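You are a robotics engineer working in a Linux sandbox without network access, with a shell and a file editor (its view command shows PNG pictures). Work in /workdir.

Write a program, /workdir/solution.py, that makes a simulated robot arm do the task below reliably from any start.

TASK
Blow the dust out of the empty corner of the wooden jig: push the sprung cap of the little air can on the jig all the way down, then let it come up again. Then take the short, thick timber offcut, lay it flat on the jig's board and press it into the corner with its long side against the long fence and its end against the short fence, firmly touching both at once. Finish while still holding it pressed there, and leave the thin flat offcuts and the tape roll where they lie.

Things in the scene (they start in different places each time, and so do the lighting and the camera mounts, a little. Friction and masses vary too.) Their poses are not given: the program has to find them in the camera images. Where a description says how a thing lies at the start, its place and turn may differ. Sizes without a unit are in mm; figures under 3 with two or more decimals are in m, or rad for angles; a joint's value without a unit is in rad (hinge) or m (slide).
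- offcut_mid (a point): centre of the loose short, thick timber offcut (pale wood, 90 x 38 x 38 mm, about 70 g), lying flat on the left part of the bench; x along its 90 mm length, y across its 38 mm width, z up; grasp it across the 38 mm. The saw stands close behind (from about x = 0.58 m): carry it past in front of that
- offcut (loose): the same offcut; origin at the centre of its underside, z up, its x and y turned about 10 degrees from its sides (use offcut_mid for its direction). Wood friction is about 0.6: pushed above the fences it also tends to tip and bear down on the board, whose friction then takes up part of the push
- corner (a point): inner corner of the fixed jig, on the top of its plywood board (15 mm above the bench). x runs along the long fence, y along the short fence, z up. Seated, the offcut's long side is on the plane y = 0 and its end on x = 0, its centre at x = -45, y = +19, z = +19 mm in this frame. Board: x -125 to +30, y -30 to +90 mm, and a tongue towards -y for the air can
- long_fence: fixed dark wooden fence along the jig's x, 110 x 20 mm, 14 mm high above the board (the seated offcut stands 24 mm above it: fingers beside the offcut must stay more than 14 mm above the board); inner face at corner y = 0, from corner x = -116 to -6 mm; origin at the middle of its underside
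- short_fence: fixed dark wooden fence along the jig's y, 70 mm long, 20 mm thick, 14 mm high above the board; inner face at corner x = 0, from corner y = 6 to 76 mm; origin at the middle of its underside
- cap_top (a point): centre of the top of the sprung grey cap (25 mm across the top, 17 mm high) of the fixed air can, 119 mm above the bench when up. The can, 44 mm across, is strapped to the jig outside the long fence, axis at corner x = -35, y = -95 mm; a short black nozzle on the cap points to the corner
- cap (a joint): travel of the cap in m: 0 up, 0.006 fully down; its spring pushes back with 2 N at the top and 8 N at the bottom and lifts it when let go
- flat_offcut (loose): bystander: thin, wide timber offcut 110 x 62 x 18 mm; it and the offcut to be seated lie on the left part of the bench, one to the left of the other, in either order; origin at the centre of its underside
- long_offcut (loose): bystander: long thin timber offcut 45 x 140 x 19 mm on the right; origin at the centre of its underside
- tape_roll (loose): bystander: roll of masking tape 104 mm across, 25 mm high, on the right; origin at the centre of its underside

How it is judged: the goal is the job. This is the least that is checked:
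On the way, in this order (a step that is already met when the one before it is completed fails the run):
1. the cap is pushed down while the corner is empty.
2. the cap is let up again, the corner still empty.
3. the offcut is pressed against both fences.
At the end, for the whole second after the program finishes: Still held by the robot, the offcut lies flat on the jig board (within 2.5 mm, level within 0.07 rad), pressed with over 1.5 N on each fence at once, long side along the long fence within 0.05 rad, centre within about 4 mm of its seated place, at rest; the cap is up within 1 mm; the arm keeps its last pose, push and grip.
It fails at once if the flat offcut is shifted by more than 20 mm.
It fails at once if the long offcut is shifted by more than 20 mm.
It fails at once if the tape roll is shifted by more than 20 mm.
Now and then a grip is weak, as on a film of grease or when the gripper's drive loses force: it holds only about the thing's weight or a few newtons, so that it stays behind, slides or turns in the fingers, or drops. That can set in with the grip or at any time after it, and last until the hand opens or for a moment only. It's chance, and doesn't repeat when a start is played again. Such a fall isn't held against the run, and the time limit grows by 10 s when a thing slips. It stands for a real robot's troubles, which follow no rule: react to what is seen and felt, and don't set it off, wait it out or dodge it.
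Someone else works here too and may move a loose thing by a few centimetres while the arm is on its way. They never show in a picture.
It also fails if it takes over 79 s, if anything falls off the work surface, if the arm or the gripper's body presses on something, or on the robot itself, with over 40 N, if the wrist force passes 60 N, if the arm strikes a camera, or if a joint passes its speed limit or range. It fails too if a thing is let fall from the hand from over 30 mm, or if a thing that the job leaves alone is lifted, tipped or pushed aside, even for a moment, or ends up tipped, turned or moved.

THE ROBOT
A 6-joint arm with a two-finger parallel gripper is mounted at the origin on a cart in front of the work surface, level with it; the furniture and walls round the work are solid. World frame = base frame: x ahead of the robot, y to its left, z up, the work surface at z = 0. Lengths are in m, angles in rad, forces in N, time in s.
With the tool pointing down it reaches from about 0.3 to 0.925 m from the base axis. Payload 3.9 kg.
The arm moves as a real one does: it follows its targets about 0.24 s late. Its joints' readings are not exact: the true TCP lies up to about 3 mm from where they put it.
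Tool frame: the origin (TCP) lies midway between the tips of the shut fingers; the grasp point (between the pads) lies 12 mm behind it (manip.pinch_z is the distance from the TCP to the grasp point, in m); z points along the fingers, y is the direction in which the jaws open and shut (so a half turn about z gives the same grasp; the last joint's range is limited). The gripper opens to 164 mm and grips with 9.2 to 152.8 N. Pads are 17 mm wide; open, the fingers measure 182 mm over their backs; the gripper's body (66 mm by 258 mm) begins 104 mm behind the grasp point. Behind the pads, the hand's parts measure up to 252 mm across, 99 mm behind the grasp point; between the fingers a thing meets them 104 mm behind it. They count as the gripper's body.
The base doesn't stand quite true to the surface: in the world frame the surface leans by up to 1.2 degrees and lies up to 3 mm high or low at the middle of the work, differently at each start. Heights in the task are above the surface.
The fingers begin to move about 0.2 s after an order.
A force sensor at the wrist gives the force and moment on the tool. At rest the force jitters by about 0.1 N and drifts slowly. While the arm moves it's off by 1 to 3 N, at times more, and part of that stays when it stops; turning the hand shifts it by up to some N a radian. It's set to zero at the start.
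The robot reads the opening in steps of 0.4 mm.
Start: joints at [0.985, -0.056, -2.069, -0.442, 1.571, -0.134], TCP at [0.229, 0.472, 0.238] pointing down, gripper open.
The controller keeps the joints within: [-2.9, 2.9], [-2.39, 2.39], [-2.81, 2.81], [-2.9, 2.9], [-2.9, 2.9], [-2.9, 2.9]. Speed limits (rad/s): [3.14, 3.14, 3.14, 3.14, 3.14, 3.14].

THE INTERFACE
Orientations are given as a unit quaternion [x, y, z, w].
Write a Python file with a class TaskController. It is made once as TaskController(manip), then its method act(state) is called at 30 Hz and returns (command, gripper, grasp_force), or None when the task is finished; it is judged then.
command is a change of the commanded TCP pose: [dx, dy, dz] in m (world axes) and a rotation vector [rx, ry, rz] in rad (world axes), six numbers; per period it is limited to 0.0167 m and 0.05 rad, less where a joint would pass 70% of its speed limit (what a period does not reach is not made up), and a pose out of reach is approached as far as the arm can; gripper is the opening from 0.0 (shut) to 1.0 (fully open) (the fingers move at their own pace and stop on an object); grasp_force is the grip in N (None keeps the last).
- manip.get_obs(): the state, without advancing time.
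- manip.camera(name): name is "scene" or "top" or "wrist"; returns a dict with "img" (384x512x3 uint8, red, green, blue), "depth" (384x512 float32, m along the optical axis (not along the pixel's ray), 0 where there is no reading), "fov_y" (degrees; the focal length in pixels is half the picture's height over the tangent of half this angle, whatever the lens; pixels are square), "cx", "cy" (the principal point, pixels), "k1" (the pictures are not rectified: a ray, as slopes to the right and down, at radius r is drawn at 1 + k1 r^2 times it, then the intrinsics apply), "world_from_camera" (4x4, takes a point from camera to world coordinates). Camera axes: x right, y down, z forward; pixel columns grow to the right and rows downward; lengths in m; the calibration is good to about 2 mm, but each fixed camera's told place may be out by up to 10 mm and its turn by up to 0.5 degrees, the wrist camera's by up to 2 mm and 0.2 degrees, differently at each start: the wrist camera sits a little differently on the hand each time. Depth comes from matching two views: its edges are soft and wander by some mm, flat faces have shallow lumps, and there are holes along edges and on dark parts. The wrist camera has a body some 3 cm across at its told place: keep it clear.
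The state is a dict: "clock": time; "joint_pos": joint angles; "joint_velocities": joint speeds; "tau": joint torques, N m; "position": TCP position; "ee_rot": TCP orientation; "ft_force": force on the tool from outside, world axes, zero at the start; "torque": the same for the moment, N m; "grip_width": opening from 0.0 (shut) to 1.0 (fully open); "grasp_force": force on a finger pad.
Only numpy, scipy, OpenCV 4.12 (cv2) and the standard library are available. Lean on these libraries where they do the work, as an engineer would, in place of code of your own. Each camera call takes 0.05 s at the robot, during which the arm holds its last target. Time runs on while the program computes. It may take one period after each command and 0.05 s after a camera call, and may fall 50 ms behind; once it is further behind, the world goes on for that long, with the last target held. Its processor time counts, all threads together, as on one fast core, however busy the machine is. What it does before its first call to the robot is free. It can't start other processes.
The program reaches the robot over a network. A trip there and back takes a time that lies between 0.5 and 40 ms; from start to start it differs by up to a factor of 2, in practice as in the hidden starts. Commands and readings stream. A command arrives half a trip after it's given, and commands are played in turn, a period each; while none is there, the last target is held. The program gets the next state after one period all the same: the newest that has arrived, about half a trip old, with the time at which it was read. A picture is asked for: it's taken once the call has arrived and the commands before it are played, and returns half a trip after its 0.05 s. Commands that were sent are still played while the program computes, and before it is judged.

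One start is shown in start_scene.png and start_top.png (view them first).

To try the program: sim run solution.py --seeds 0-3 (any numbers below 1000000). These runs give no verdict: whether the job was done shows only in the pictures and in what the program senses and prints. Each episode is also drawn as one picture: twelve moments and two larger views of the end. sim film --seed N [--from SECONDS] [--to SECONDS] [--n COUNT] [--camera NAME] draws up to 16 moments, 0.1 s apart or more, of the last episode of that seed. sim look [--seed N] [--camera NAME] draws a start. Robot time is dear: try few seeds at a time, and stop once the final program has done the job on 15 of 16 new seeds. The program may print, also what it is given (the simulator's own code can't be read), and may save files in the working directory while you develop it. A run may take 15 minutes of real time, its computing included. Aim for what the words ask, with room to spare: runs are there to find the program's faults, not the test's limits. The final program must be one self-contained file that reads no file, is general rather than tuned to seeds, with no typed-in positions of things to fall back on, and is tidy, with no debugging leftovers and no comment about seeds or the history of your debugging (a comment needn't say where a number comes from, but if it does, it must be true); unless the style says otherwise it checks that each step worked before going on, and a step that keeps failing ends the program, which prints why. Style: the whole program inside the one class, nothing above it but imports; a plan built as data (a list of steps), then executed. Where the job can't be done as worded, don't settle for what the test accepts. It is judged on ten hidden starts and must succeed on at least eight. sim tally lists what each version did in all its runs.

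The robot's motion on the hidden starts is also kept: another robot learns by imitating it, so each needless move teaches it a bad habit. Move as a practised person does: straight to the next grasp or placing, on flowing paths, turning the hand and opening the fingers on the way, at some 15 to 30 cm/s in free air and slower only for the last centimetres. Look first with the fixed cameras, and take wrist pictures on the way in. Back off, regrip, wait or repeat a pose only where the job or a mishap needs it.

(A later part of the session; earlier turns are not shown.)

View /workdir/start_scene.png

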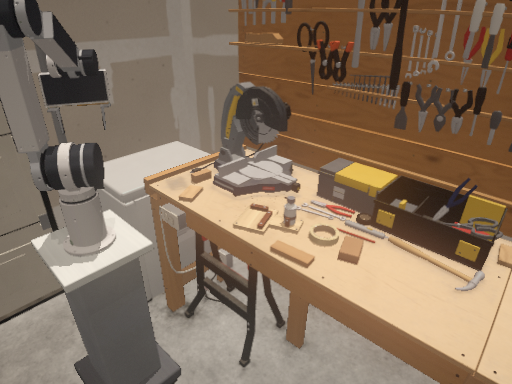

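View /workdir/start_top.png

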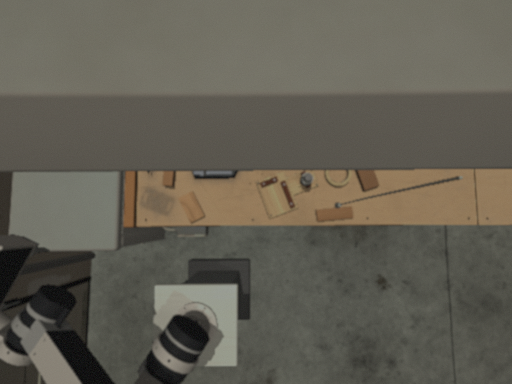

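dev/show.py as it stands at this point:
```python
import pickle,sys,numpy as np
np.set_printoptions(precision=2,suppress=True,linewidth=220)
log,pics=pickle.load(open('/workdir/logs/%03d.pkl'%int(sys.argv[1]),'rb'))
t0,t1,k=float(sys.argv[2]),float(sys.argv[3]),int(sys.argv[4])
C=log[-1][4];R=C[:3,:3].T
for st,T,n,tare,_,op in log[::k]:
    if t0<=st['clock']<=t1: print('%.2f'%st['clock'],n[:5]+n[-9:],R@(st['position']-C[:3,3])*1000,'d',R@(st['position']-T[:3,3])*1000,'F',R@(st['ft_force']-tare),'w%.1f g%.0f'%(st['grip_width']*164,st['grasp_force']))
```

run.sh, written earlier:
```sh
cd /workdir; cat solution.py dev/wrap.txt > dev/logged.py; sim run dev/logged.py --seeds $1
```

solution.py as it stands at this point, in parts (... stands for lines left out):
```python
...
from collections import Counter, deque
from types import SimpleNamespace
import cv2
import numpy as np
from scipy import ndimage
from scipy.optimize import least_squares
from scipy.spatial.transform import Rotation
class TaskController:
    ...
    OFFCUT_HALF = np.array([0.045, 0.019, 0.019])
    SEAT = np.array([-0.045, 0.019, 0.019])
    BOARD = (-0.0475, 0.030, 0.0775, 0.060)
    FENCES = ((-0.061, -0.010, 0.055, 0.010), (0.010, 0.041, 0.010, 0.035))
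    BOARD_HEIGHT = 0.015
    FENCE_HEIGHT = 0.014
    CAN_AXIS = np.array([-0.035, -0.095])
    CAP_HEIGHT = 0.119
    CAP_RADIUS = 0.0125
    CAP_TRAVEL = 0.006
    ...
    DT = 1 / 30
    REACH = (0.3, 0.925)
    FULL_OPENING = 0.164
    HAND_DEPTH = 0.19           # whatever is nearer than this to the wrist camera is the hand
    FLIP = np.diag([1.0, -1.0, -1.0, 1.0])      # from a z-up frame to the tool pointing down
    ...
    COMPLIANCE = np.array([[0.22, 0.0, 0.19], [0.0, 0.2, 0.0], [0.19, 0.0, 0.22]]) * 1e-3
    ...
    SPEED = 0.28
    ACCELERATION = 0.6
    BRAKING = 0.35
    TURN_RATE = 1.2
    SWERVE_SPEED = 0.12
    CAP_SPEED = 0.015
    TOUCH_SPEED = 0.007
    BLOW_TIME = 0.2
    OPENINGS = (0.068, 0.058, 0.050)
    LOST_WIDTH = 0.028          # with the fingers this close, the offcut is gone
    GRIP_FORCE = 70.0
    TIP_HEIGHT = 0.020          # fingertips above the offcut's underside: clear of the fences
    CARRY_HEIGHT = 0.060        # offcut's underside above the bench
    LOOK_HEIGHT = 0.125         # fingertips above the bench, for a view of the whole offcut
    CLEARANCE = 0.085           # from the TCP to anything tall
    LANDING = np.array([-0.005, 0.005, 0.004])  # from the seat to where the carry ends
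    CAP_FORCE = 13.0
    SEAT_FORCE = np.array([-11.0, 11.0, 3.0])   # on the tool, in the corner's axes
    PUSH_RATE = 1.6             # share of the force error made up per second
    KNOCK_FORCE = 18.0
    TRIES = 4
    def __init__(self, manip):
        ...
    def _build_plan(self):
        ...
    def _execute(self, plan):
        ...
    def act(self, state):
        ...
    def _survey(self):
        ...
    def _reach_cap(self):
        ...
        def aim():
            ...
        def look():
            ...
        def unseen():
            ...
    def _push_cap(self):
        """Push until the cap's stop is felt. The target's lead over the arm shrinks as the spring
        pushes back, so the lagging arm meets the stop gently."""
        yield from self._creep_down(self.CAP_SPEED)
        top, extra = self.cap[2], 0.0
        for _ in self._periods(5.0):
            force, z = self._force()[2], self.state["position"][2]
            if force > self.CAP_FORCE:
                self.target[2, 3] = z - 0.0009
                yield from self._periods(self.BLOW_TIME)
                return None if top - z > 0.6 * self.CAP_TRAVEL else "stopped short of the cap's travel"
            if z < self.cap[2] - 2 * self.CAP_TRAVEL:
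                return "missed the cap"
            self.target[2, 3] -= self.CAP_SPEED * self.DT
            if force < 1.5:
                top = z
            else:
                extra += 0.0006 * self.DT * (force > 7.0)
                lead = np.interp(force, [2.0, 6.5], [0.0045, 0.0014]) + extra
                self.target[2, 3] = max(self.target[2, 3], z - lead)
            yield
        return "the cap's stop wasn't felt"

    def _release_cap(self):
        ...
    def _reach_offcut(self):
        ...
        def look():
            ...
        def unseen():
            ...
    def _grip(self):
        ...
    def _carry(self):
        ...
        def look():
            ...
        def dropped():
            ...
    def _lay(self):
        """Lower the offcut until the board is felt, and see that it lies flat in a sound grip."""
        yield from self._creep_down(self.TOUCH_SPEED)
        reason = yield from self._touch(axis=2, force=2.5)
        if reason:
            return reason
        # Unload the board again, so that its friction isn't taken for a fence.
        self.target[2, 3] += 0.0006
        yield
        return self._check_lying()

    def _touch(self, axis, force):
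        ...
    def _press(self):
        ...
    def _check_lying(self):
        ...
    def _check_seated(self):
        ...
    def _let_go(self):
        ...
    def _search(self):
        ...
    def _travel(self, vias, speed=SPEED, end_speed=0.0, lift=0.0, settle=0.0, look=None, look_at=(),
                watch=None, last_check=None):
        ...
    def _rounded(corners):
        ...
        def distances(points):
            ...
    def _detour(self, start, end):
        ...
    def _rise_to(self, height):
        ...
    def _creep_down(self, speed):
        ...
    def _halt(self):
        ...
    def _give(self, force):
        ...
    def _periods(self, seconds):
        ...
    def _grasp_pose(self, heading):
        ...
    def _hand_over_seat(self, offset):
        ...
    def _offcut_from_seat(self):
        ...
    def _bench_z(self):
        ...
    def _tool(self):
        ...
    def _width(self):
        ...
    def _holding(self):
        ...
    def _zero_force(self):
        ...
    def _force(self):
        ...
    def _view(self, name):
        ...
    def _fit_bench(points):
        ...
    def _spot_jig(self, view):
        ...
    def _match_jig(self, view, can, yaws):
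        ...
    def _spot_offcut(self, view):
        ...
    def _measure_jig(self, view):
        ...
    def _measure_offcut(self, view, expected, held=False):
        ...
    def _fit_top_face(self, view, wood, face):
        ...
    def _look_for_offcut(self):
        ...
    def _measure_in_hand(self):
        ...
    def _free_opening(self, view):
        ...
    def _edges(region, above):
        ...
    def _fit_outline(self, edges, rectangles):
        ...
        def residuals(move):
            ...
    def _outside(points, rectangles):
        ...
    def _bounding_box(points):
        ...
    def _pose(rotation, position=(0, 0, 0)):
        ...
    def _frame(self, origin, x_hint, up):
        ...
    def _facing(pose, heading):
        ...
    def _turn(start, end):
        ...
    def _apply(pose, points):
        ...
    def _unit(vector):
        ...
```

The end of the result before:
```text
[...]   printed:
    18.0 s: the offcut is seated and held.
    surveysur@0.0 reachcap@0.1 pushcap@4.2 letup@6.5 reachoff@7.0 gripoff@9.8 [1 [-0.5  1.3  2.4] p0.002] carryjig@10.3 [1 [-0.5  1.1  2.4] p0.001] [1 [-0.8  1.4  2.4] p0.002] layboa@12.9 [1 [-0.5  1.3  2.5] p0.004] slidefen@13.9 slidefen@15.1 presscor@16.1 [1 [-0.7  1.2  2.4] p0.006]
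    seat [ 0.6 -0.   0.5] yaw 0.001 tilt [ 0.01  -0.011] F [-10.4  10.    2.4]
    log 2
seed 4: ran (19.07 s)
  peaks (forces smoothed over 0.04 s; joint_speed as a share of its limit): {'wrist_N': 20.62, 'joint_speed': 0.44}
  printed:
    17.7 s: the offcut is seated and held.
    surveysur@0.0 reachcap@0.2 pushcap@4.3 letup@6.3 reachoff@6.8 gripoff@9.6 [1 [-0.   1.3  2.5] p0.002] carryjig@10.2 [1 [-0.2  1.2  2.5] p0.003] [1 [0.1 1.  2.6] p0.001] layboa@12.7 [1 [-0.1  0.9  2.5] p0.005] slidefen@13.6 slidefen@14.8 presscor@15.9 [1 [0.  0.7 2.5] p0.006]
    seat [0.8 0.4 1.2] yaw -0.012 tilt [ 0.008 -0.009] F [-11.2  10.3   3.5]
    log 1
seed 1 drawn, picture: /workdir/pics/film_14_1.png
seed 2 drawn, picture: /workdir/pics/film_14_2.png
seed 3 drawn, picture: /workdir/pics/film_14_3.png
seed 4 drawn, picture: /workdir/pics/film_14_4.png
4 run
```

```bash
cd /workdir; python3 dev/show.py 3 4.2 7.3 3; python3 dev/show.py 3 10.2 11.5 3; python3 dev/show.py 3 12.8 19 3
```

View /workdir/pics/film_14_1.png

```text
4.23 reachh the cap [-33.01 -89.76 134.85] d [ 1.77  4.89 23.6 ] F [ 0.05 -0.67 -1.39] w0.4 g0
4.33 push h the cap [-33.47 -92.96 126.01] d [ 1.26  1.72 16.81] F [-0.37 -0.56  0.55] w0.4 g0
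4.43 push h the cap [-33.93 -93.77 118.14] d [ 0.77  0.92 10.44] F [-0.03 -0.29 -0.56] w0.4 g0
4.53 push h the cap [-34.09 -94.14 113.34] d [0.57 0.56 7.14] F [ 0.16  0.17 -0.31] w0.4 g0
4.63 push h the cap [-34.11 -94.39 110.5 ] d [0.52 0.32 5.8 ] F [ 0.45 -0.09  0.11] w0.4 g0
4.73 push h the cap [-34.15 -94.51 108.41] d [0.45 0.2  5.21] F [0.08 0.21 0.31] w0.4 g0
4.83 push h the cap [-34.16 -94.52 106.6 ] d [0.41 0.2  4.9 ] F [0.02 0.28 0.47] w0.4 g0
4.93 push h the cap [-34.2  -94.57 104.93] d [0.34 0.16 4.73] F [-0.44  0.15  0.14] w0.4 g0
5.03 push h the cap [-34.18 -94.53 103.32] d [0.32 0.2  4.41] F [-0.55  0.79  2.13] w0.4 g1
5.13 push h the cap [-34.12 -94.59 101.99] d [0.38 0.14 3.23] F [-0.87  2.61  3.82] w0.4 g2
5.23 push h the cap [-34.16 -94.58 100.75] d [0.33 0.15 2.63] F [-1.25  3.9   4.67] w0.4 g2
5.33 push h the cap [-34.14 -94.57  99.93] d [0.34 0.16 2.04] F [-2.18  4.3   5.52] w0.4 g3
5.43 push h the cap [-34.16 -94.59  99.35] d [0.32 0.14 1.63] F [-2.34  4.19  6.1 ] w0.4 g3
5.53 push h the cap [-34.13 -94.58  98.96] d [0.35 0.16 1.41] F [-2.41  4.67  6.79] w0.4 g3
5.63 push h the cap [-34.12 -94.59  98.73] d [0.35 0.15 1.41] F [-2.63  5.08  6.88] w0.4 g3
5.73 push h the cap [-34.14 -94.62  98.57] d [0.33 0.12 1.43] F [-2.93  5.34  7.12] w0.4 g3
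5.83 push h the cap [-34.13 -94.63  98.34] d [0.34 0.12 1.49] F [-3.04  5.23  7.31] w0.4 g3
5.93 push h the cap [-34.13 -94.58  98.06] d [0.32 0.16 1.55] F [-3.17  5.58  7.4 ] w0.4 g4
6.03 push h the cap [-34.11 -94.61  97.88] d [0.34 0.13 1.61] F [-3.54  5.64  7.92] w0.4 g4
6.13 push h the cap [-34.1  -94.61  97.6 ] d [0.34 0.14 1.67] F [-3.17  6.07  7.84] w0.4 g4
6.23 push h the cap [-34.08 -94.6   97.37] d [0.36 0.15 1.73] F [-4.53  8.62 11.01] w0.4 g6
6.33 push h the cap [-34.07 -94.67  97.33] d [0.38 0.07 0.85] F [-6.15 11.68 14.59] w0.4 g7
6.43 push h the cap [-34.08 -94.67  97.32] d [0.37 0.07 0.84] F [-6.43 12.59 16.06] w0.4 g8
6.53 let the cap up [-34.09 -94.71  97.35] d [ 0.4   0.01 -1.13] F [-6.71 12.53 15.86] w0.4 g8
6.63 let the cap up [-34.07 -94.69  97.33] d [ 0.56 -0.11 -9.15] F [-6.47 12.28 16.02] w0.4 g8
6.73 let the cap up [-34.15 -94.57  98.3 ] d [  0.45  -0.98 -22.13] F [-0.54 -0.41  6.43] w0.4 g3
6.83 let the cap up [-34.34 -94.3  103.32] d [ -3.19 -10.95 -32.67] F [ 0.8  -1.14  0.07] w0.4 g1
6.93 let the cap up [-35.11 -92.18 112.52] d [-12.91 -32.94 -26.23] F [-2.02 -0.38 -1.29] w0.4 g0
7.03 reachhe offcut [-31.99 -86.1  126.02] d [-14.96 -50.14 -12.37] F [-0.79 -2.36  1.48] w0.4 g0
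7.19 reachhe offcut [-22.28 -61.44 136.59] d [ -3.17 -52.37  -0.25] F [0.74 0.45 0.68] w0.4 g0
7.29 reachhe offcut [-19.43 -44.1  137.62] d [  1.79 -62.9    2.39] F [-0.22 -2.65 -0.23] w0.4 g0
10.28 grip he offcut [158.26 423.24   7.94] d [0.48 0.24 1.24] F [-0.78  0.3  -0.03] w41.0 g0
10.38 carryo the jig [158.49 423.15   7.85] d [0.72 0.15 0.49] F [-1.5   1.03  4.27] w37.4 g70
10.53 carryo the jig [158.61 423.11   7.84] d [ 0.98  0.07 -5.52] F [-1.79  1.21  6.22] w37.4 g70
10.63 carryo the jig [158.11 423.3    7.94] d [  0.76   0.22 -17.42] F [-0.41  0.38 -1.61] w37.4 g70
10.73 carryo the jig [156.54 423.78  10.89] d [ -0.01   1.01 -32.45] F [-1.46  0.76 -2.42] w37.4 g70
10.83 carryo the jig [156.59 423.72  19.99] d [  8.16   8.54 -43.09] F [-1.1   2.39 -1.39] w37.4 g70
10.93 carryo the jig [155.96 423.22  34.16] d [ 27.14  27.62 -31.57] F [ 0.92  2.46 -0.09] w37.4 g70
11.03 carryo the jig [151.12 417.04  50.05] d [ 41.81  41.52 -15.39] F [-0.07  2.08  2.44] w37.4 g70
11.13 carryo the jig [139.16 403.93  59.83] d [48.37 49.4  -5.32] F [0.09 2.25 0.36] w37.4 g70
11.23 carryo the jig [122.56 386.81  63.71] d [49.35 54.08 -1.17] F [0.22 2.38 1.06] w37.4 g70
11.33 carryo the jig [104.5  367.49  64.8 ] d [47.88 57.31  0.17] F [-0.2   2.97 -0.22] w37.4 g70
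11.43 carryo the jig [ 87.05 346.64  65.25] d [45.99 59.73  0.84] F [-2.19  0.25 -1.87] w37.4 g70
12.87 carryo the jig [-47.74  39.07  50.95] d [ 1.76 14.21 21.4 ] F [-0.12 -0.65 -0.38] w37.4 g70
12.97 carryo the jig [-48.46  32.74  43.29] d [ 0.97  8.99 17.66] F [-0.3  -0.01  0.29] w37.4 g70
13.07 lay ithe board [-48.82  28.68  35.76] d [ 0.59  4.95 10.66] F [-0.45  0.01 -0.86] w37.4 g70
13.17 lay ithe board [-49.02  26.35  30.46] d [0.38 2.62 6.06] F [-0.43  0.51 -0.42] w37.4 g70
13.27 lay ithe board [-49.05  25.05  27.65] d [0.34 1.33 3.95] F [ 0.73  0.17 -0.06] w37.4 g70
13.37 lay ithe board [-49.04  24.41  26.1 ] d [0.36 0.69 3.11] F [ 0.26 -0.1   0.39] w37.4 g70
13.47 lay ithe board [-49.01  24.02  25.11] d [0.38 0.3  2.81] F [-0.01 -0.2   0.46] w37.4 g70
13.57 lay ithe board [-48.94  23.71  24.36] d [ 0.46 -0.01  2.77] F [ 0.06 -0.17  0.37] w37.4 g70
13.67 lay ithe board [-48.83  23.49  23.71] d [ 0.57 -0.23  2.82] F [ 0.35 -0.13  0.14] w37.4 g70
13.77 lay ithe board [-48.75  23.24  23.12] d [ 0.64 -0.48  2.93] F [ 0.34 -0.   -0.16] w37.4 g70
13.87 lay ithe board [-48.74  23.3   22.37] d [ 0.66 -0.42  2.87] F [ 0.34  0.11 -0.22] w37.4 g70
13.97 lay ithe board [-48.92  23.52  21.46] d [ 0.48 -0.2   2.66] F [-0.17  0.36 -0.17] w37.4 g70
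14.12 slideong fence [-48.67  23.14  21.17] d [ 0.73 -0.12 -0.61] F [-0.95  1.31  6.18] w37.4 g70
14.22 slideong fence [-48.82  23.39  21.19] d [ 0.58  0.83 -0.59] F [ 0.64 -0.64  3.71] w37.4 g70
14.32 slideong fence [-49.16  23.8   21.23] d [ 0.25  1.94 -0.55] F [ 0.39 -0.31  4.01] w37.4 g70
14.43 slideong fence [-49.23  23.81  21.28] d [ 0.17  2.65 -0.5 ] F [0.22 0.93 2.84] w37.4 g70
14.53 slideong fence [-49.38  23.34  21.43] d [ 0.03  2.88 -0.35] F [-0.43  0.54 -0.28] w37.4 g70
14.62 slideong fence [-49.2   22.26  22.06] d [0.2  2.51 0.29] F [0.23 0.27 0.06] w37.4 g70
14.72 slideong fence [-49.05  21.28  22.55] d [0.36 2.22 0.77] F [-0.04 -0.05  0.33] w37.4 g70
14.82 slideong fence [-49.03  20.48  22.56] d [0.37 2.12 0.79] F [ 0.   -0.22  0.24] w37.4 g70
14.93 slideong fence [-49.05  19.99  22.32] d [0.36 2.33 0.54] F [0.08 2.91 0.67] w37.4 g70
15.03 slideort fence [-49.02  19.88  21.86] d [0.15 0.   0.08] F [-0.28  5.5   1.26] w37.4 g70
15.12 slideort fence [-48.93  19.85  21.46] d [-0.45 -0.03 -0.31] F [-0.5   6.78  1.56] w37.4 g70
15.22 slideort fence [-48.93  19.87  21.48] d [-1.16 -0.01 -0.3 ] F [-0.61  7.03  1.69] w37.4 g70
15.32 slideort fence [-48.8   19.87  21.52] d [-1.72 -0.   -0.26] F [-1.24  3.81  0.03] w37.4 g70
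15.43 slideort fence [-48.5   19.96  21.63] d [-2.13  0.08 -0.15] F [-0.68  1.49  0.32] w37.4 g70
15.53 slideort fence [-47.83  19.99  21.88] d [-2.16  0.12  0.11] F [-0.56  1.16 -0.05] w37.4 g70
15.62 slideort fence [-46.87  19.97  22.27] d [-1.9   0.1   0.49] F [-0.93  1.78 -0.29] w37.4 g70
15.72 slideort fence [-45.94  19.92  22.45] d [-1.66  0.04  0.68] F [-0.87  2.31 -0.24] w37.4 g70
15.82 slideort fence [-45.09  19.97  22.43] d [-1.52  0.1   0.65] F [-0.73  2.64 -0.41] w37.4 g70
15.93 slideort fence [-44.32  19.98  22.42] d [-1.45  0.1   0.64] F [-0.77  2.35 -0.19] w37.4 g70
16.02 slideort fence [-43.62  19.96  22.42] d [-1.45  0.08  0.65] F [-1.08  2.02  0.23] w37.4 g70
16.12 slideort fence [-43.42  19.94  22.26] d [-1.94  0.06  0.48] F [-3.8   2.55  1.1 ] w37.4 g70
16.23 presshe corner [-43.33  19.93  22.02] d [-0.09  0.21  0.09] F [-6.67  3.55  2.08] w37.4 g70
16.32 presshe corner [-43.25  19.94  21.94] d [-0.14  0.45 -0.22] F [-6.76  3.65  2.18] w37.4 g70
16.43 presshe corner [-43.28  19.92  21.9 ] d [-0.29  0.66 -0.48] F [-6.7   3.29  2.09] w37.4 g70
16.52 presshe corner [-43.25  19.9   21.95] d [-0.39  0.91 -0.68] F [-6.42  2.5   1.79] w37.4 g70
16.62 presshe corner [-43.29  19.9   21.92] d [-0.57  1.17 -0.97] F [-6.81  3.29  2.58] w37.4 g70
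16.73 presshe corner [-43.31  19.92  21.86] d [-0.71  1.42 -1.25] F [-7.39  4.28  2.79] w37.4 g70
16.82 presshe corner [-43.23  19.93  21.85] d [-0.75  1.64 -1.47] F [-7.78  4.79  2.56] w37.4 g70
16.93 presshe corner [-43.26  19.86  21.88] d [-0.87  1.75 -1.63] F [-7.98  5.5   2.3 ] w37.4 g70
17.02 presshe corner [-43.23  19.82  21.87] d [-0.93  1.88 -1.79] F [-8.78  6.44  2.74] w37.4 g70
17.12 presshe corner [-43.22  19.79  21.89] d [-0.98  1.99 -1.9 ] F [-9.    7.2   2.85] w37.4 g70
17.23 presshe corner [-43.26  19.82  21.86] d [-1.07  2.13 -2.02] F [-9.21  7.22  1.62] w37.4 g70
17.32 presshe corner [-43.24  19.78  21.88] d [-1.08  2.18 -2.06] F [-9.24  7.36  1.12] w37.4 g70
17.43 presshe corner [-43.24  19.81  21.89] d [-1.1   2.28 -2.11] F [-9.62  7.95  1.56] w37.4 g70
17.52 presshe corner [-43.22  19.79  21.88] d [-1.11  2.33 -2.17] F [-9.61  8.13  1.64] w37.4 g70
17.62 presshe corner [-43.25  19.76  21.9 ] d [-1.16  2.35 -2.18] F [-10.03   8.73   1.77] w37.4 g70
17.73 presshe corner [-43.2   19.8   21.85] d [-1.12  2.43 -2.26] F [-10.04   9.06   1.78] w37.4 g70
17.82 presshe corner [-43.21  19.82  21.84] d [-1.14  2.48 -2.28] F [-10.09   9.08   1.58] w37.4 g70
17.93 presshe corner [-43.22  19.76  21.9 ] d [-1.15  2.45 -2.24] F [-10.4    9.39   1.97] w37.4 g70
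18.02 presshe corner [-43.22  19.73  21.88] d [-1.15  2.44 -2.26] F [-10.24   9.39   1.67] w37.4 g70
18.12 presshe corner [-43.19  19.75  21.88] d [-1.13  2.49 -2.27] F [-10.47   9.61   1.94] w37.4 g70
```

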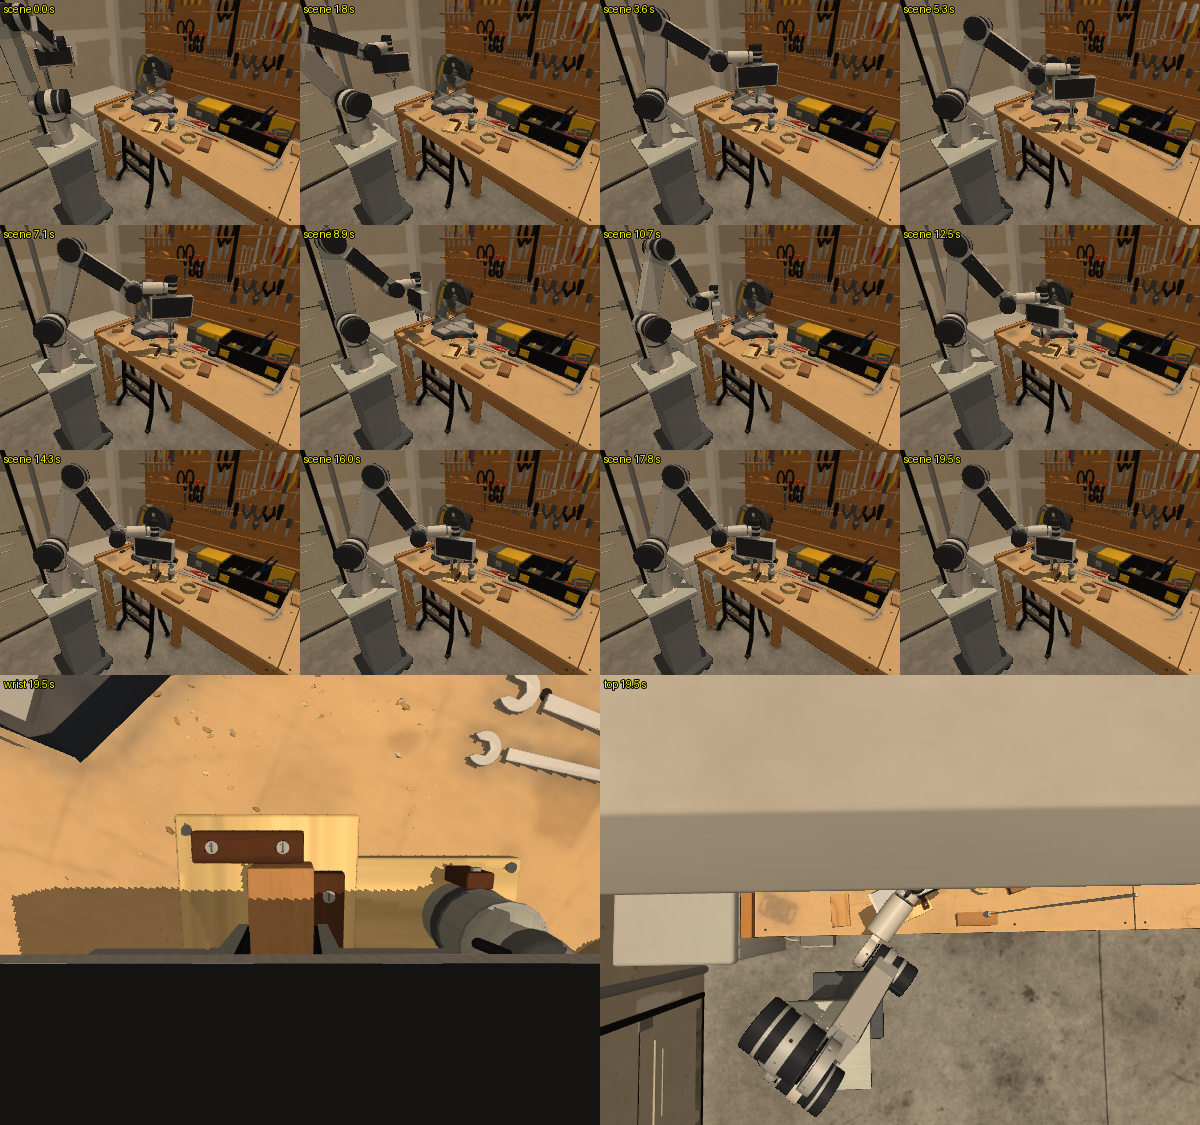

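```bash
cd /workdir; sed -i 's/self.target\[2, 3\] += 0.0006/self.target[2, 3] += 0.0003/; s/\[0.0045, 0.0014\]/[0.0045, 0.0017]/; s/extra += 0.0006/extra += 0.0008/' solution.py; bash dev/run.sh 5-10 | grep -v drawn
```

```text
seed 5: ran (16.85 s)
  peaks (forces smoothed over 0.04 s; joint_speed as a share of its limit): {'wrist_N': 28.96, 'joint_speed': 0.51}
  printed:
    15.5 s: the offcut is seated and held.
    surveysur@0.0 reachcap@0.1 pushcap@3.8 letup@5.4 reachoff@5.9 gripoff@8.1 [1 [-0.9  1.8  2.1] p0.001] carryjig@8.7 [1 [-0.8  1.8  2.1] p-0.004] [1 [-0.9  1.6  2.1] p-0.002] layboa@10.6 [1 [-0.8  1.6  2.1] p0.001] slidefen@11.5 slidefen@12.8 presscor@13.8 [1 [-0.9  1.7  2.1] p0.003]
    seat [ 0.5 -0.6  0.6] yaw 0.001 tilt [ 0.008 -0.01 ] F [-10.1  10.    2.4]
    log 5
seed 6: ran (17.33 s)
  peaks (forces smoothed over 0.04 s; joint_speed as a share of its limit): {'wrist_N': 23.78, 'joint_speed': 0.4}
  printed:
    16.0 s: the offcut is seated and held.
    surveysur@0.0 reachcap@0.2 pushcap@4.2 letup@6.0 reachoff@6.5 gripoff@8.5 [1 [-0.5  1.7  2.7] p0.003] carryjig@9.1 [1 [-0.4  1.7  2.7] p0.002] [1 [-0.5  1.2  2.7] p0.001] layboa@10.9 [1 [-0.4  1.8  2.7] p0.002] slidefen@11.9 slidefen@12.9 presscor@14.0 [1 [-0.7  1.7  2.7] p0.007]
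    seat [0.6 0.3 0. ] yaw 0.004 tilt [ 0.011 -0.006] F [-10.4   9.9   2.6]
    log 6
seed 7: ran (17.92 s)
  peaks (forces smoothed over 0.04 s; joint_speed as a share of its limit): {'wrist_N': 26.34, 'joint_speed': 0.25}
  printed:
    16.6 s: the offcut is seated and held.
    surveysur@0.0 reachcap@0.1 pushcap@3.9 letup@5.8 reachoff@6.3 gripoff@8.7 [1 [-0.7  0.6  2.5] p0.002] carryjig@9.2 [1 [-0.4  0.6  2.6] p0.001] [1 [-0.6  1.2  2.6] p0.001] layboa@11.4 [1 [-0.6  1.   2.5] p0.003] slidefen@12.4 slidefen@13.5 presscor@14.7 [1 [-0.7  0.6  2.6] p0.005]
    seat [1.4 0.9 0.2] yaw -0.002 tilt [ 0.006 -0.004] F [-10.1   9.8   2.1]
    log 7
seed 8: ran (18.01 s)
  peaks (forces smoothed over 0.04 s; joint_speed as a share of its limit): {'wrist_N': 23.11, 'joint_speed': 0.42}; upsets: ['offcut was moved 16 mm at 7.8 s']
  printed:
    16.6 s: the offcut is seated and held.
    surveysur@0.0 reachcap@0.1 pushcap@4.4 letup@6.1 reachoff@6.6 gripoff@8.8 [1 [-1.1  0.5  3.1] p0.004] carryjig@9.2 [1 [-1.3  0.4  3.2] p0.000] [1 [-1.2  0.4  3.2] p0.001] layboa@11.3 [1 [-1.2  0.7  3.2] p0.002] slidefen@12.2 slidefen@13.2 presscor@14.3 [1 [-1.2  0.6  3.2] p0.004]
    seat [0.4 0.7 0.8] yaw -0.000 tilt [ 0.009 -0.007] F [-10.7  11.7   3.6]
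    log 8
seed 9: ran (18.05 s)
  peaks (forces smoothed over 0.04 s; joint_speed as a share of its limit): {'wrist_N': 21.93, 'joint_speed': 0.25}; upsets: ['offcut was moved 22 mm at 8.1 s']
  printed:
    16.7 s: the offcut is seated and held.
    surveysur@0.0 reachcap@0.1 pushcap@4.3 letup@6.2 reachoff@6.7 gripoff@9.2 [1 [-0.4  2.1  2.4] p0.001] carryjig@9.7 [1 [-0.5  2.1  2.4] p0.002] [1 [-0.6  2.   2.4] p0.001] layboa@12.0 [1 [-0.5  1.8  2.4] p0.003] slidefen@13.0 slidefen@14.1 presscor@15.1 [1 [-0.6  1.9  2.5] p0.006]
    seat [0.2 0.3 0.6] yaw -0.005 tilt [ 0.01  -0.006] F [-10.3  10.1   2.5]
    log 10
seed 10: ran (18.87 s)
  peaks (forces smoothed over 0.04 s; joint_speed as a share of its limit): {'wrist_N': 23.07, 'joint_speed': 0.24}
  printed:
    17.5 s: the offcut is seated and held.
    surveysur@0.0 reachcap@0.1 pushcap@4.3 letup@6.1 reachoff@6.7 gripoff@9.4 [1 [-0.5 -0.1  2.4] p0.001] carryjig@9.9 [1 [-0.6  0.1  2.3] p0.003] [1 [-0.5  0.1  2.4] p0.002] layboa@12.4 [1 [-0.5 -0.1  2.4] p0.004] slidefen@13.4 slidefen@14.4 presscor@15.6 [1 [-0.7 -0.4  2.4] p0.005]
    seat [1.3 1.1 0.8] yaw -0.009 tilt [ 0.007 -0.003] F [-10.4   9.9   2.2]
    log 9
6 run
```

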